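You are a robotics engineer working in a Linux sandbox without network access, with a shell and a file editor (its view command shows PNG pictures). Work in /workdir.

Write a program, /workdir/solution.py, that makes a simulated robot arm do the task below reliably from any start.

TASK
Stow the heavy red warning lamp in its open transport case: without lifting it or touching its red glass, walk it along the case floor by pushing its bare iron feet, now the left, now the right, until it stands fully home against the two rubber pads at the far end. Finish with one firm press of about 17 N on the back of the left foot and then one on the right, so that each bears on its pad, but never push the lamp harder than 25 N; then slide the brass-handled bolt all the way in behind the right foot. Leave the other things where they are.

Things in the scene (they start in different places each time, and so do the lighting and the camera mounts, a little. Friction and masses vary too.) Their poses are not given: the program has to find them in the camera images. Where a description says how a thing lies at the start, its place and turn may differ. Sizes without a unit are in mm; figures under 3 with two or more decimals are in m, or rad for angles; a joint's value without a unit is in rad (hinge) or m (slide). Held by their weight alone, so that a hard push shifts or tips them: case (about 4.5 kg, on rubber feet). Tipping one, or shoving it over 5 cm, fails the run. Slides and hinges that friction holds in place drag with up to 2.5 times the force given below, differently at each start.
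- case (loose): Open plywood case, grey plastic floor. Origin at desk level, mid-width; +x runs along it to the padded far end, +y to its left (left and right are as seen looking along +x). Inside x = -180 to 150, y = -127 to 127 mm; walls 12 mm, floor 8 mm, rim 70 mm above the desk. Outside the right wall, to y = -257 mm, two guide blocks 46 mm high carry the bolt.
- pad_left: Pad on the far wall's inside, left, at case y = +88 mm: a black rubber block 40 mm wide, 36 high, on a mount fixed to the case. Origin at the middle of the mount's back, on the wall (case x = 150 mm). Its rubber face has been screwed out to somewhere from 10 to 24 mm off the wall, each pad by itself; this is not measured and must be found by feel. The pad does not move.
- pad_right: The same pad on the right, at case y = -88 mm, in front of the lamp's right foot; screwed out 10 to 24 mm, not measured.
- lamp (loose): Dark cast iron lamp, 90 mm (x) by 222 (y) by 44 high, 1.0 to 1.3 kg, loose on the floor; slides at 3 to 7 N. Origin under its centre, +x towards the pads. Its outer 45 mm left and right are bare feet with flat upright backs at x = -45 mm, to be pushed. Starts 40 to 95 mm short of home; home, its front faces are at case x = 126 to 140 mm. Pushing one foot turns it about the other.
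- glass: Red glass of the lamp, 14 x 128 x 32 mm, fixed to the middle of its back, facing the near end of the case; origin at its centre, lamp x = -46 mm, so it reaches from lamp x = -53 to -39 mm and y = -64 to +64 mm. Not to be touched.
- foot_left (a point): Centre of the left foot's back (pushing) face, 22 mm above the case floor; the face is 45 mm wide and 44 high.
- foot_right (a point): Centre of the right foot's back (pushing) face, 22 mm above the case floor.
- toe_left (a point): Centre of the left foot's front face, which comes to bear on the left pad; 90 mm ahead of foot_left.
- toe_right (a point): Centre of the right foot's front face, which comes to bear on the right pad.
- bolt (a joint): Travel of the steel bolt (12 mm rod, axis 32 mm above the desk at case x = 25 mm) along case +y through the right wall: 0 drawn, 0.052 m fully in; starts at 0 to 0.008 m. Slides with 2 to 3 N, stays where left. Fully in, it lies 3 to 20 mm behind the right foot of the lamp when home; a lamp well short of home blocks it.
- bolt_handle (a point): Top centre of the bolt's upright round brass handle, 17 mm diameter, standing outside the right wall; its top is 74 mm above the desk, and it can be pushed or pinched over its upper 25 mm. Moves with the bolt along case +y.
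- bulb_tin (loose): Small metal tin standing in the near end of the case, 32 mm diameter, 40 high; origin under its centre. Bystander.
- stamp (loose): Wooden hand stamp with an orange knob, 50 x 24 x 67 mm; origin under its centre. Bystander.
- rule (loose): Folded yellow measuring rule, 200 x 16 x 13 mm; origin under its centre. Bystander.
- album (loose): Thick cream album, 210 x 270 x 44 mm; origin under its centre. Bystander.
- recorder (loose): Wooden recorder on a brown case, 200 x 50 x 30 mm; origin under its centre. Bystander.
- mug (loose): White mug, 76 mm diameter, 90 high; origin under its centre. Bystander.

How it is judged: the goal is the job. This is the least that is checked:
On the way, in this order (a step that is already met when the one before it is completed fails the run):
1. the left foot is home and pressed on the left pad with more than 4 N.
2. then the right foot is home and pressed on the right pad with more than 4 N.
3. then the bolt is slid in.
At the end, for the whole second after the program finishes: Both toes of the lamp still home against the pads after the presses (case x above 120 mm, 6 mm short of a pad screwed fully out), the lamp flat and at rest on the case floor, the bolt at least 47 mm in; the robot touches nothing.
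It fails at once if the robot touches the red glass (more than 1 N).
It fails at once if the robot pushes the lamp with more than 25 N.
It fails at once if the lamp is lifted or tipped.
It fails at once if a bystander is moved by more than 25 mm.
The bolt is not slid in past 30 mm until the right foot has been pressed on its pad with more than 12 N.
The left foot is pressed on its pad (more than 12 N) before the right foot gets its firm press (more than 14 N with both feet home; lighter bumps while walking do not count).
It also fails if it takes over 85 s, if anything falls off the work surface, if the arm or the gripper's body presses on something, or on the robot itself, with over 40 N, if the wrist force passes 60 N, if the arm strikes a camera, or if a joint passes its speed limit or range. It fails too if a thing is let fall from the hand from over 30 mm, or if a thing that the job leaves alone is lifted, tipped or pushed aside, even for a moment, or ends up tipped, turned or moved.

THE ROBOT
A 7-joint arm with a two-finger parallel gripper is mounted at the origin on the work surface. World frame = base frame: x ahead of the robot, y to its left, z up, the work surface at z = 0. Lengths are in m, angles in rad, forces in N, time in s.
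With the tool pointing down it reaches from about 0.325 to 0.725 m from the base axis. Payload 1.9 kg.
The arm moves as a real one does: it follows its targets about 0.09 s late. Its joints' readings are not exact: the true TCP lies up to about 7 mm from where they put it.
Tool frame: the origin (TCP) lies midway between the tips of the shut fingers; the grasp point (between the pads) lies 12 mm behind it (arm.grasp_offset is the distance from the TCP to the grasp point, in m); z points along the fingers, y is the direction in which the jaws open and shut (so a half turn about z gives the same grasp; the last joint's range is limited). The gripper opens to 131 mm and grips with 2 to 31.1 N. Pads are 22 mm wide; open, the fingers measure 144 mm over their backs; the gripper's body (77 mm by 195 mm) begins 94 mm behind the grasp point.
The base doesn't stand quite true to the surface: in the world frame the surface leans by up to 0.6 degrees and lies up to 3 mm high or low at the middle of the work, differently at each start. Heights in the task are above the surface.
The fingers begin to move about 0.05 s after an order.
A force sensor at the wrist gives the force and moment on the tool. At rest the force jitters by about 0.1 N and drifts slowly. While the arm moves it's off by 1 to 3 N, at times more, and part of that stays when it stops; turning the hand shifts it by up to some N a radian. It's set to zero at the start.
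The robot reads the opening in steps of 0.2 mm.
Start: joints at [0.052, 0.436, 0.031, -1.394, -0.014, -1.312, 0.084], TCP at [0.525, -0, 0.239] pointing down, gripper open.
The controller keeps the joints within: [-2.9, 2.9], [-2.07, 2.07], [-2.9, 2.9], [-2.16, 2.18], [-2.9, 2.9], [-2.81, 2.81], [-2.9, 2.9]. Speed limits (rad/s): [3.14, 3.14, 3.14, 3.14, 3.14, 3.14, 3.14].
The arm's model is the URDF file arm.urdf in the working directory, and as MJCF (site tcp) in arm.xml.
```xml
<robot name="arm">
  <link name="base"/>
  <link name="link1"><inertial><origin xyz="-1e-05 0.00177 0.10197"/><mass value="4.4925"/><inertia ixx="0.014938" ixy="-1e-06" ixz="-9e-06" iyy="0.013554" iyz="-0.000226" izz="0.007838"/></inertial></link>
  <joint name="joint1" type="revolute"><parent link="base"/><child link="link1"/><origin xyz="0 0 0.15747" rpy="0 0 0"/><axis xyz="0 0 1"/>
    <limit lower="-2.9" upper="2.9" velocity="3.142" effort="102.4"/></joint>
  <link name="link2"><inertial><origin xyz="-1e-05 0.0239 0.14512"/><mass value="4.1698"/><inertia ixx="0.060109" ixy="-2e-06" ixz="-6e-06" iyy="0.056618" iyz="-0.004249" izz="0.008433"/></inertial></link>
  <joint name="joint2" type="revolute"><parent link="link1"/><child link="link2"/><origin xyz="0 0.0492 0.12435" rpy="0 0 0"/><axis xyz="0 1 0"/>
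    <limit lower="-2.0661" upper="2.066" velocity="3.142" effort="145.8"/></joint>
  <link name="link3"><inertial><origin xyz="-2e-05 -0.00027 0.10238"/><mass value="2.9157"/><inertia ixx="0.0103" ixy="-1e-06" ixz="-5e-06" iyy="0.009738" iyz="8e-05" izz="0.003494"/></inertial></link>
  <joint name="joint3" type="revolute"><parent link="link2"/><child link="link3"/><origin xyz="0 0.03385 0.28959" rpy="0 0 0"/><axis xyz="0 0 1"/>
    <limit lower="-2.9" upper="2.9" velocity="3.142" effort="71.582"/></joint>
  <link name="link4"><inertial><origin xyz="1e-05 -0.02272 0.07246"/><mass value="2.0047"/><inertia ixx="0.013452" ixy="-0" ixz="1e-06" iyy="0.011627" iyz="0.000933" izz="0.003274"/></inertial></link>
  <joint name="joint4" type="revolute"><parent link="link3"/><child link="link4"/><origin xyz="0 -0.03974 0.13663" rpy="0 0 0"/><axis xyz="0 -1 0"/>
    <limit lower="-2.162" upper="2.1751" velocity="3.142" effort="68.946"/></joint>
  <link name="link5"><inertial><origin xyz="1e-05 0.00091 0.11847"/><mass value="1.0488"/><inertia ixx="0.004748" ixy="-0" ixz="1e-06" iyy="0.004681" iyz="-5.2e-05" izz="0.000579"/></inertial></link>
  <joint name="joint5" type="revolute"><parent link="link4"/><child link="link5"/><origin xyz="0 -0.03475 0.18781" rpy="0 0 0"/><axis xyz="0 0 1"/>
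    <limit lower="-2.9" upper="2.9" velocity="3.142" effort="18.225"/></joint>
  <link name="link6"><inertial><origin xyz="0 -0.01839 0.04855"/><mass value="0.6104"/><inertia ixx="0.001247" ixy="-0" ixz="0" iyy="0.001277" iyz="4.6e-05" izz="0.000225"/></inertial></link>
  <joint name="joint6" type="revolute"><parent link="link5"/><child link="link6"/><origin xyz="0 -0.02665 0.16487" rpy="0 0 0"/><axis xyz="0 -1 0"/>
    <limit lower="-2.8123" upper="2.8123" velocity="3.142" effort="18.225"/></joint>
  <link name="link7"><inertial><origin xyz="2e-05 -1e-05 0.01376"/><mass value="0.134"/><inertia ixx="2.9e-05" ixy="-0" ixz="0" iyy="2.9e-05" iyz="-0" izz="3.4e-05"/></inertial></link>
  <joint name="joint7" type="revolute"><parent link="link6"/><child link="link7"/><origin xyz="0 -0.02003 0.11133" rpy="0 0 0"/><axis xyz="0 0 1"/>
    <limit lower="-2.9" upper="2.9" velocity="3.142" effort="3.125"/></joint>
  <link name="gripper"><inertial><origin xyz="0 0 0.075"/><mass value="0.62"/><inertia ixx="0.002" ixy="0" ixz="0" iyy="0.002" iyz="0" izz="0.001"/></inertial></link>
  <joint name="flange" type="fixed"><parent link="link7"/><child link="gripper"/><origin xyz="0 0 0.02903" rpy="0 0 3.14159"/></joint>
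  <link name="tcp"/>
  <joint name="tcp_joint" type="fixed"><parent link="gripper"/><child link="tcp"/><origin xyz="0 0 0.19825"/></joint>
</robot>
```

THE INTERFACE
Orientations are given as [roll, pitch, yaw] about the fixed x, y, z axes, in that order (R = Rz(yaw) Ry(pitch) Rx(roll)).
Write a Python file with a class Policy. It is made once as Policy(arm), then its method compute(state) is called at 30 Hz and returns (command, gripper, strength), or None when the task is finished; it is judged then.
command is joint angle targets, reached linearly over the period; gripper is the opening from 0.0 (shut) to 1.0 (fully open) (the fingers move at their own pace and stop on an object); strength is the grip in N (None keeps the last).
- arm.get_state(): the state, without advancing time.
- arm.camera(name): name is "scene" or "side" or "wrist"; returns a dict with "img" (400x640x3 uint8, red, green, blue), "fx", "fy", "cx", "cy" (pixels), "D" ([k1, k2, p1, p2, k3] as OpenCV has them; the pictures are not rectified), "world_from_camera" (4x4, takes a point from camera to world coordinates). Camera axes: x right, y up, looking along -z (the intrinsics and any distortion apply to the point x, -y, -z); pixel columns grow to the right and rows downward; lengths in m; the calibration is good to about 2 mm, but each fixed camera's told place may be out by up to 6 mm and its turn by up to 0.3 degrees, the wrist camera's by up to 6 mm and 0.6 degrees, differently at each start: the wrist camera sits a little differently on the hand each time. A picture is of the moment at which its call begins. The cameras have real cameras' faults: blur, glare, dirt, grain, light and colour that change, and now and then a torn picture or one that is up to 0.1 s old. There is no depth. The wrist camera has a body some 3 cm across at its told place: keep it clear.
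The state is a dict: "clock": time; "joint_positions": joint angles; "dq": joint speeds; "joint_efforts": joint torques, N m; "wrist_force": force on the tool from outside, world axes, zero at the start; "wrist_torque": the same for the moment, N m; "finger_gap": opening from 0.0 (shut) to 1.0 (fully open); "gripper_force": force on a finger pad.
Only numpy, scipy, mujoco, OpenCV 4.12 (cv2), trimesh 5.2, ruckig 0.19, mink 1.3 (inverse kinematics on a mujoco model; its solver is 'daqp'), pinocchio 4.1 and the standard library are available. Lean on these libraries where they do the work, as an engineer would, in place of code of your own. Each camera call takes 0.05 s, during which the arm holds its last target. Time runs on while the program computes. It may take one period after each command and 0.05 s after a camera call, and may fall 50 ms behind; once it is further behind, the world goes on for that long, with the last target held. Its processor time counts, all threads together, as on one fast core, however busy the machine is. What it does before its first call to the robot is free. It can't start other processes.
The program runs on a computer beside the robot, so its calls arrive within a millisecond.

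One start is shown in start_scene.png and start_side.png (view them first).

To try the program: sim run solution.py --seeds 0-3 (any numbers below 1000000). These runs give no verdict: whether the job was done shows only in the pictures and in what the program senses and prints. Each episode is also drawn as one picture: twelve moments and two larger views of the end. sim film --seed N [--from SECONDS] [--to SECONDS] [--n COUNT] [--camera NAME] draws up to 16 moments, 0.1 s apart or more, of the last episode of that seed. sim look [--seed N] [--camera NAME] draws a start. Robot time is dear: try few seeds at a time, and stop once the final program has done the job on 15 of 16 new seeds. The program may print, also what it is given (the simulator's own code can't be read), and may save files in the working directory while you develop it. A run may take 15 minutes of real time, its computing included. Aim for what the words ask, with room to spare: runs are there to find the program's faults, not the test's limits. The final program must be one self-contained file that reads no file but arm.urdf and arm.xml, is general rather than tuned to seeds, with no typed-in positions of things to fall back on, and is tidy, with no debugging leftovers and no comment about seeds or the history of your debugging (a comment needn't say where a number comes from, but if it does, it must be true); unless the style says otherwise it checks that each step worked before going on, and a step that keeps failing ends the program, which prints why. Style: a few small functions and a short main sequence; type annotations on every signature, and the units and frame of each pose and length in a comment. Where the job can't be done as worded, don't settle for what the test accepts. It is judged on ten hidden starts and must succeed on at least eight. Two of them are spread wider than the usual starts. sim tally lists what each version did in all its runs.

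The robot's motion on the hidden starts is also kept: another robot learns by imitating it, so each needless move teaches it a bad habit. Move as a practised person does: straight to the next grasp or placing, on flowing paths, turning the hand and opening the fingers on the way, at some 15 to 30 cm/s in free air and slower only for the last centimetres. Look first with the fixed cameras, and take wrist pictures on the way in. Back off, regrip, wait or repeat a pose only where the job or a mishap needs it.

View /workdir/start_scene.png

View /workdir/start_side.png

```bash
cd /workdir; ls -la; cat arm.xml; sim --help; nproc
```

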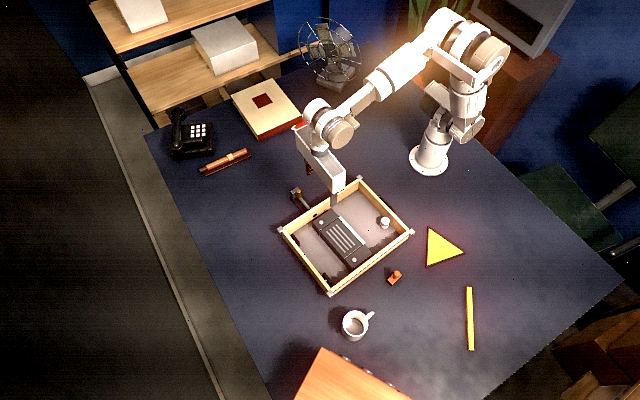

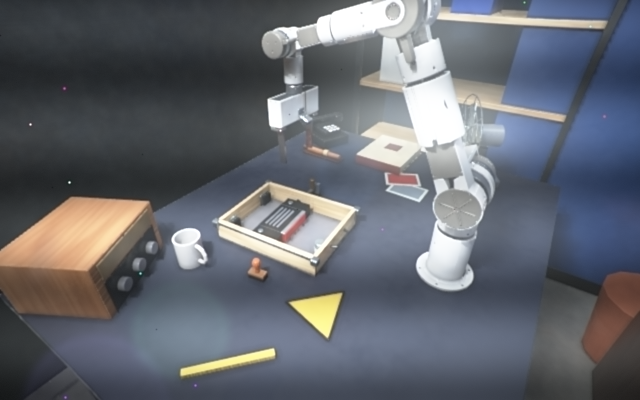

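```text
total 752
drwxr-xr-x  3 agent agent   4096 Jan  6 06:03 .
drwxr-xr-x 23 root  root    4096 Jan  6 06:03 ..
-rw-r--r--  1 agent agent   3476 Jan  1  1970 arm.urdf
-rw-r--r--  1 agent agent   2415 Jan  1  1970 arm.xml
drwxr-xr-x  2 agent agent   4096 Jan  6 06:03 pics
-rw-r--r--  1 agent agent 476694 Jan  1  1970 start_scene.png
-rw-r--r--  1 agent agent 266686 Jan  1  1970 start_side.png
<mujoco model="arm">
  <compiler angle="radian" eulerseq="XYZ"/>
  <worldbody>
    <body name="link1" pos="0 0 0.15747" euler="0 0 0">
      <joint name="joint1" axis="0 0 1" range="-2.9 2.9" armature="1.27"/>
      <inertial pos="-1e-05 0.00177 0.10197" mass="4.4925" fullinertia="0.014938 0.013554 0.007838 -1e-06 -9e-06 -0.000226"/>
      <body name="link2" pos="0 0.0492 0.12435" euler="0 0 0">
        <joint name="joint2" axis="0 1 0" range="-2.0661 2.066" armature="2.02"/>
        <inertial pos="-1e-05 0.0239 0.14512" mass="4.1698" fullinertia="0.060109 0.056618 0.008433 -2e-06 -6e-06 -0.004249"/>
        <body name="link3" pos="0 0.03385 0.28959" euler="0 0 0">
          <joint name="joint3" axis="0 0 1" range="-2.9 2.9" armature="0.621"/>
          <inertial pos="-2e-05 -0.00027 0.10238" mass="2.9157" fullinertia="0.0103 0.009738 0.003494 -1e-06 -5e-06 8e-05"/>
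          <body name="link4" pos="0 -0.03974 0.13663" euler="0 0 0">
            <joint name="joint4" axis="0 -1 0" range="-2.162 2.1751" armature="0.595"/>
            <inertial pos="1e-05 -0.02272 0.07246" mass="2.0047" fullinertia="0.013452 0.011627 0.003274 -0 1e-06 0.000933"/>
            <body name="link5" pos="0 -0.03475 0.18781" euler="0 0 0">
              <joint name="joint5" axis="0 0 1" range="-2.9 2.9" armature="0.111"/>
              <inertial pos="1e-05 0.00091 0.11847" mass="1.0488" fullinertia="0.004748 0.004681 0.000579 -0 1e-06 -5.2e-05"/>
              <body name="link6" pos="0 -0.02665 0.16487" euler="0 0 0">
                <joint name="joint6" axis="0 -1 0" range="-2.8123 2.8123" armature="0.111"/>
                <inertial pos="0 -0.01839 0.04855" mass="0.6104" fullinertia="0.001247 0.001277 0.000225 -0 0 4.6e-05"/>
                <body name="link7" pos="0 -0.02003 0.11133" euler="0 0 0">
                  <joint name="joint7" axis="0 0 1" range="-2.9 2.9" armature="0.00833"/>
                  <inertial pos="2e-05 -1e-05 0.01376" mass="0.134" fullinertia="2.9e-05 2.9e-05 3.4e-05 -0 0 -0"/>
                  <body name="gripper" pos="0 0 0.02903" euler="0 0 3.14159">
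                    <inertial pos="0 0 0.075" mass="0.62" diaginertia="0.002 0.002 0.001"/>
                    <site name="tcp" pos="0 0 0.19825"/>
                  </body>
                </body>
              </body>
            </body>
          </body>
        </body>
      </body>
    </body>
  </worldbody>
</mujoco>usage: sim [-h] {run,look,film,tally} ...

positional arguments:
  {run,look,film,tally}

options:
  -h, --help            show this help message and exit
4
```

```bash
cd /workdir; for c in run look film tally; do sim $c --help; done; ls pics; sim look --seed 1; sim look --seed 2 --camera wrist; python -c "import cv2,mink,ruckig;print(cv2.__version__)"; python -c "import matplotlib"
```

```text
usage: sim run [-h] [--seeds SEEDS] [--film] program

positional arguments:
  program

options:
  -h, --help     show this help message and exit
  --seeds SEEDS
  --film
usage: sim look [-h] [--seed SEED] [--camera CAMERA]

options:
  -h, --help       show this help message and exit
  --seed SEED
  --camera CAMERA
usage: sim film [-h] [--seed SEED] [--from START] [--to STOP] [--n N]
                [--camera CAMERA]

options:
  -h, --help       show this help message and exit
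  --seed SEED
  --from START
  --to STOP
  --n N
  --camera CAMERA
usage: sim tally [-h] [program]

positional arguments:
  program

options:
  -h, --help  show this help message and exit
picture: /workdir/pics/look_1.png
picture: /workdir/pics/look_2.png
4.12.0
Traceback (most recent call last):
  File "<string>", line 1, in <module>
    import matplotlib
ModuleNotFoundError: No module named 'matplotlib'
```

View /workdir/pics/look_1.png

View /workdir/pics/look_2.png

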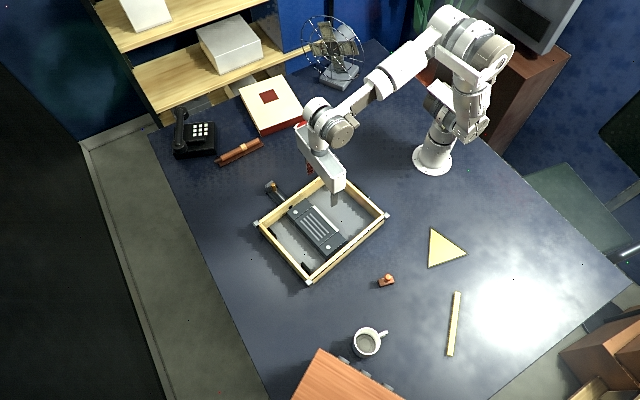

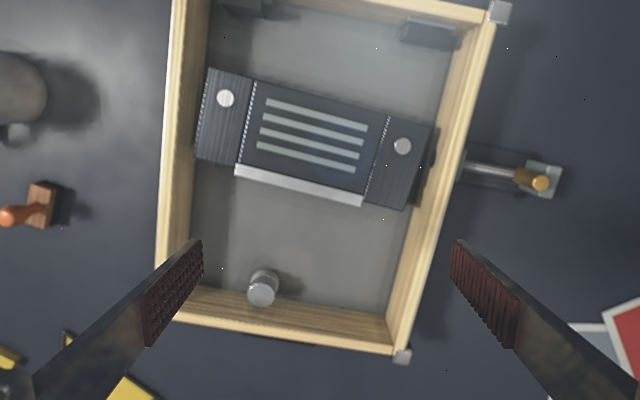

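```bash
cd /workdir; mkdir -p dev data; cat > dev/cap.py <<'E'
import pickle, numpy as np, time, os
class Policy:
    def __init__(s, arm):
        s.arm=arm; s.n=0
        s.d={k:arm.camera(k) for k in ('scene','side','wrist')}
        s.d['state']=arm.get_state()
    def compute(s, st):
        s.n+=1
        if s.n==1: s.q=np.array(st['joint_positions'])
        if s.n<45: return s.q,0.0,20
        s.d['wrist2']=s.arm.camera('wrist');s.d['side2']=s.arm.camera('side'); s.d['state2']=st
        n=len(os.listdir('/workdir/data'))
        pickle.dump(s.d,open(f'/workdir/data/cap_{time.time():.3f}.pkl','wb'))
        print(st)
        for k in ('scene','side','wrist'): print(k,{a:np.round(b,4).tolist() for a,b in s.d[k].items() if a!='img'})
        return None
E
time sim run dev/cap.py --seeds 0-11 2>&1 | cut -c1-600 | head -60; ls data pics
```

```text
seed 0: ran (3.02 s)
  peaks (forces smoothed over 0.04 s; joint_speed as a share of its limit): {'wrist_N': 1.12, 'joint_speed': 0.04}
  printed:
    {'clock': 1.6167, 'joint_positions': array([ 0.05175584,  0.44500397,  0.03288979, -1.40003648, -0.01185159,
           -1.31233634,  0.08370323]), 'dq': array([-2.05562669e-04, -8.62988230e-04, -8.65700642e-05, -1.22754646e-03,
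            4.98063692e-04, -1.85567486e-04,  1.44752681e-05]), 'joint_efforts': array([-4.27048713e-02, -2.62406308e+01, -2.14743485e+00,  9.67715007e+00,
           -7.83674746e-01,  1.26181703e-02, -1.15987693e-02]), 'wrist_force': array([ 0.00634417, -0.04671167, -0.09025083]), 'wrist_torque': array([0.00730747, 0.00539964, 0.00360076]), 'gripper_force': 0.0, 'finger_gap': 0.002972107910379515}
    scene {'fx': 360.0944, 'fy': 359.6389, 'cx': 323.3778, 'cy': 199.7389, 'D': [-0.0562, 0.0644, 0.0006, 0.0008, -0.0208], 'world_from_camera': [[-0.8294, -0.4828, 0.2811, 0.8254], [0.5586, -0.725, 0.403, 0.4818], [0.0093, 0.4913, 0.871, 1.1869], [0.0, 0.0, 0.0, 1.0]]}
    side {'fx': 352.4333, 'fy': 352.4333, 'cx': 319.5, 'cy': 199.5, 'D': [-0.05, 0.06, 0.0, 0.0, 0.0], 'world_from_camera': [[-0.818, 0.3045, -0.488, -0.1178], [-0.5751, -0.4452, 0.6863, 0.8002], [-0.0083, 0.8421, 0.5393, 0.7273], [0.0, 0.0, 0.0, 1.0]]}
    wrist {'fx': 359.0667, 'fy': 358.7333, 'cx': 320.3333, 'cy': 201.2833, 'D': [-0.0533, 0.0614, -0.0001, 0.0003, -0.0201], 'world_from_camera': [[0.0, 0.968, 0.251, 0.5941], [-1.0, 0.0004, -0.0016, 0.0029], [-0.0016, -0.251, 0.968, 0.4082], [0.0, 0.0, 0.0, 1.0]]}
seed 1: ran (3.02 s)
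  peaks (forces smoothed over 0.04 s; joint_speed as a share of its limit): {'wrist_N': 1.1, 'joint_speed': 0.04}
  printed:
    {'clock': 1.6167, 'joint_positions': array([ 0.05171532,  0.44491652,  0.03279477, -1.40005431, -0.01186547,
           -1.31236785,  0.08370399]), 'dq': array([ 0.00031954, -0.0011759 , -0.0003154 ,  0.00021585,  0.00071136,
            0.00150705,  0.00144668]), 'joint_efforts': array([-2.67164572e-03, -2.59957606e+01, -2.06675218e+00,  9.71755836e+00,
           -7.71358866e-01, -9.65100812e-03, -2.15729495e-04]), 'wrist_force': array([0.04656273, 0.27183039, 0.26185678]), 'wrist_torque': array([-0.01263213, -0.00931335,  0.00790728]), 'gripper_force': 0.0, 'finger_gap': 0.002972107910379515}
    scene {'fx': 360.0944, 'fy': 359.6389, 'cx': 323.3778, 'cy': 199.7389, 'D': [-0.0562, 0.0644, 0.0006, 0.0008, -0.0208], 'world_from_camera': [[-0.8541, -0.454, 0.2538, 0.8191], [0.5202, -0.7414, 0.4241, 0.5098], [-0.0044, 0.4942, 0.8693, 1.1786], [0.0, 0.0, 0.0, 1.0]]}
    side {'fx': 352.4333, 'fy': 352.4333, 'cx': 319.5, 'cy': 199.5, 'D': [-0.05, 0.06, 0.0, 0.0, 0.0], 'world_from_camera': [[-0.8301, 0.3026, -0.4683, -0.0955], [-0.5576, -0.4431, 0.702, 0.802], [0.005, 0.8439, 0.5365, 0.7198], [0.0, 0.0, 0.0, 1.0]]}
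    wrist {'fx': 359.0667, 'fy': 358.7333, 'cx': 320.3333, 'cy': 201.2833, 'D': [-0.0533, 0.0614, -0.0001, 0.0003, -0.0201], 'world_from_camera': [[-0.0001, 0.968, 0.251, 0.594], [-1.0, 0.0003, -0.0016, 0.0028], [-0.0016, -0.251, 0.968, 0.4083], [0.0, 0.0, 0.0, 1.0]]}
seed 2: ran (3.02 s)
  peaks (forces smoothed over 0.04 s; joint_speed as a share of its limit): {'wrist_N': 1.12, 'joint_speed': 0.04}
  printed:
    {'clock': 1.6167, 'joint_positions': array([ 0.0517893 ,  0.44506023,  0.0329122 , -1.40004077, -0.01184049,
           -1.31239965,  0.08370525]), 'dq': array([ 0.00060238,  0.00021076,  0.00103301, -0.00145634, -0.00026658,
           -0.00307853,  0.00148518]), 'joint_efforts': array([-2.74783337e-02, -2.62750189e+01, -2.15398991e+00,  9.67045611e+00,
           -7.93240023e-01, -2.86072699e-02, -3.16839686e-03]), 'wrist_force': array([ 0.15932392, -0.13854839,  0.03958544]), 'wrist_torque': array([-0.00083388,  0.00775385,  0.00912015]), 'gripper_force': 0.0, 'finger_gap': 0.002972107910379515}
    scene {'fx': 360.0944, 'fy': 359.6389, 'cx': 323.3778, 'cy': 199.7389, 'D': [-0.0562, 0.0644, 0.0006, 0.0008, -0.0208], 'world_from_camera': [[-0.8663, -0.4303, 0.2537, 0.7957], [0.4994, -0.7593, 0.4173, 0.5065], [0.0131, 0.4882, 0.8727, 1.1796], [0.0, 0.0, 0.0, 1.0]]}
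    side {'fx': 352.4333, 'fy': 352.4333, 'cx': 319.5, 'cy': 199.5, 'D': [-0.05, 0.06, 0.0, 0.0, 0.0], 'world_from_camera': [[-0.8097, 0.317, -0.4939, -0.1177], [-0.5868, -0.4238, 0.69, 0.8075], [0.0094, 0.8485, 0.5291, 0.728], [0.0, 0.0, 0.0, 1.0]]}
    wrist {'fx': 359.0667, 'fy': 358.7333, 'cx': 320.3333, 'cy': 201.2833, 'D': [-0.0533, 0.0614, -0.0001, 0.0003, -0.0201], 'world_from_camera': [[0.0, 0.968, 0.2511, 0.5941], [-1.0, 0.0004, -0.0016, 0.0029], [-0.0016, -0.2511, 0.968, 0.4082], [0.0, 0.0, 0.0, 1.0]]}
seed 3: ran (3.02 s)
  peaks (forces smoothed over 0.04 s; joint_speed as a share of its limit): {'wrist_N': 0.49, 'joint_speed': 0.02}
  printed:
    {'clock': 1.6167, 'joint_positions': array([ 0.05169798,  0.43554557,  0.03303222, -1.39983259, -0.01183753,
           -1.31231994,  0.0836936 ]), 'dq': array([ 0.00154413,  0.00127463,  0.00058784, -0.0006861 ,  0.00022572,
            0.00084612,  0.00094661]), 'joint_efforts': array([ 8.59474796e-02, -2.56120599e+01, -1.99377613e+00,  9.67355554e+00,
           -7.69252707e-01, -1.67982375e-02,  1.99020487e-03]), 'wrist_force': array([ 0.06773986, -0.14892948, -0.26412836]), 'wrist_torque': array([-1.48281607e-03,  2.47813377e-05, -5.32074929e-03]), 'gripper_force': 0.0, 'finger_gap': 0.002972107910379515}
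    scene {'fx': 360.0944, 'fy': 359.6389, 'cx': 323.3778, 'cy': 199.7389, 'D': [-0.0562, 0.0644, 0.0006, 0.0008, -0.0208], 'world_from_camera': [[-0.8584, -0.4464, 0.2527, 0.803], [0.5129, -0.7374, 0.4395, 0.511], [-0.0098, 0.5069, 0.862, 1.1791], [0.0, 0.0, 0.0, 1.0]]}
    side {'fx': 352.4333, 'fy': 352.4333, 'cx': 319.5, 'cy': 199.5, 'D': [-0.05, 0.06, 0.0, 0.0, 0.0], 'world_from_camera': [[-0.8189, 0.3121, -0.4817, -0.1076], [-0.574, -0.4414, 0.6898, 0.8127], [0.0027, 0.8413, 0.5406, 0.707], [0.0, 0.0, 0.0, 1.0]]}
    wrist {'fx': 359.0667, 'fy': 358.7333, 'cx': 320.3333, 'cy': 201.2833, 'D': [-0.0533, 0.0614, -0.0001, 0.0003, -0.0201], 'world_from_camera': [[-0.0001, 0.9703, 0.242, 0.5929], [-1.0, 0.0004, -0.0021, 0.0027], [-0.0021, -0.242, 0.9703, 0.4137], [0.0, 0.0, 0.0, 1.0]]}
seed 4: ran (3.02 s)
  peaks (forces smoothed over 0.04 s; joint_speed as a share of its limit): {'wrist_N': 1.1, 'joint_speed': 0.04}
  printed:
    {'clock': 1.6167, 'joint_positions': array([ 0.05170344,  0.44494642,  0.03275995, -1.400052  , -0.0118669 ,
           -1.31243268,  0.08368646]), 'dq': array([ 0.0003746 , -0.00077716,  0.00046977, -0.00018811,  0.00206441,
            0.00143599, -0.0004235 ]), 'joint_efforts': array([ 5.58206867e-02, -2.60634485e+01, -2.04975793e+00,  9.68089250e+00,
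           -7.72218193e-01, -2.81435987e-02, -2.10714829e-02]), 'wrist_force': array([ 0.07505197,  0.10165174, -0.02341297]), 'wrist_torque': array([-0.00666027, -0.01759081,  0.01405963]), 'gripper_force': 0.0, 'finger_gap': 0.002972107910379515}
    scene {'fx': 360.0944, 'fy': 359.6389, 'cx': 323.3778, 'cy': 199.7389, 'D': [-0.0562, 0.0644, 0.0006, 0.0008, -0.0208], 'world_from_camera': [[-0.8267, -0.4686, 0.3113, 0.8451], [0.5624, -0.7052, 0.4318, 0.5071], [0.0172, 0.532, 0.8465, 1.1708], [0.0, 0.0, 0.0, 1.0]]}
    side {'fx': 352.4333, 'fy': 352.4333, 'cx': 319.5, 'cy': 199.5, 'D': [-0.05, 0.06, 0.0, 0.0, 0.0], 'world_from_camera': [[-0.8134, 0.3055, -0.495, -0.1207], [-0.5816, -0.4377, 0.6857, 0.8144], [-0.0072, 0.8456, 0.5337, 0.7188], [0.0, 0.0, 0.0, 1.0]]}
    wrist {'fx': 359.0667, 'fy': 358.7333, 'cx': 320.3333, 'cy': 201.2833, 'D': [-0.0533, 0.0614, -0.0001, 0.0003, -0.0201], 'world_from_camera': [[-0.0002, 0.968, 0.251, 0.594], [-1.0, 0.0002, -0.0015, 0.0027], [-0.0016, -0.251, 0.968, 0.4083], [0.0, 0.0, 0.0, 1.0]]}
seed 5: ran (3.02 s)
  peaks (forces smoothed over 0.04 s; joint_speed as a share of its limit): {'wrist_N': 1.09, 'joint_speed': 0.04}
  printed:
    {'clock': 1.6167, 'joint_positions': array([ 0.05180794,  0.44499623,  0.03287476, -1.40004664, -0.01183304,
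           -1.31241246,  0.08370177]), 'dq': array([-3.85234534e-04,  8.52336960e-05,  2.57852870e-04, -1.53511108e-03,
            3.65968374e-03, -6.62960728e-05, -1.70436600e-03]), 'joint_efforts': array([-2.87311233e-02, -2.62490843e+01, -2.19204417e+00,  9.66095813e+00,
           -7.98561347e-01, -4.57821833e-02,  2.57812152e-03]), 'wrist_force': array([ 0.03215977, -0.25124183, -0.01787376]), 'wrist_torque': array([-0.02617561,  0.00852357,  0.01677698]), 'gripper_force': 0.0, 'finger_gap': 0.002972107910379515}
    scene {'fx': 360.0944, 'fy': 359.6389, 'cx': 323.3778, 'cy': 199.7389, 'D': [-0.0562, 0.0644, 0.0006, 0.0008, -0.0208], 'world_from_camera': [[-0.8485, -0.4533, 0.273, 0.8376], [0.5291, -0.7318, 0.4296, 0.4995], [0.0051, 0.509, 0.8608, 1.1816], [0.0, 0.0, 0.0, 1.0]]}
    side {'fx': 352.4333, 'fy': 352.4333, 'cx': 319.5, 'cy': 199.5, 'D': [-0.05, 0.06, 0.0, 0.0, 0.0], 'world_from_camera': [[-0.8268, 0.2943, -0.4794, -0.1114], [-0.5621, -0.4641, 0.6846, 0.7949], [-0.021, 0.8354, 0.5492, 0.7403], [0.0, 0.0, 0.0, 1.0]]}
    wrist {'fx': 359.0667, 'fy': 358.7333, 'cx': 320.3333, 'cy': 201.2833, 'D': [-0.0533, 0.0614, -0.0001, 0.0003, -0.0201], 'world_from_camera': [[0.0, 0.968, 0.2511, 0.594], [-1.0, 0.0004, -0.0016, 0.0029], [-0.0016, -0.2511, 0.968, 0.4082], [0.0, 0.0, 0.0, 1.0]]}
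data:
cap_1799215463.684.pkl
cap_1799215464.050.pkl
cap_1799215465.716.pkl
cap_1799215465.932.pkl
cap_1799215480.120.pkl
cap_1799215480.434.pkl
cap_1799215482.135.pkl
cap_1799215483.704.pkl
cap_1799215495.233.pkl
cap_1799215495.524.pkl
cap_1799215497.804.pkl
cap_1799215498.470.pkl

pics:
look_1.png
look_2.png

real	0m49.403s
user	0m0.077s
sys	0m0.035s
```

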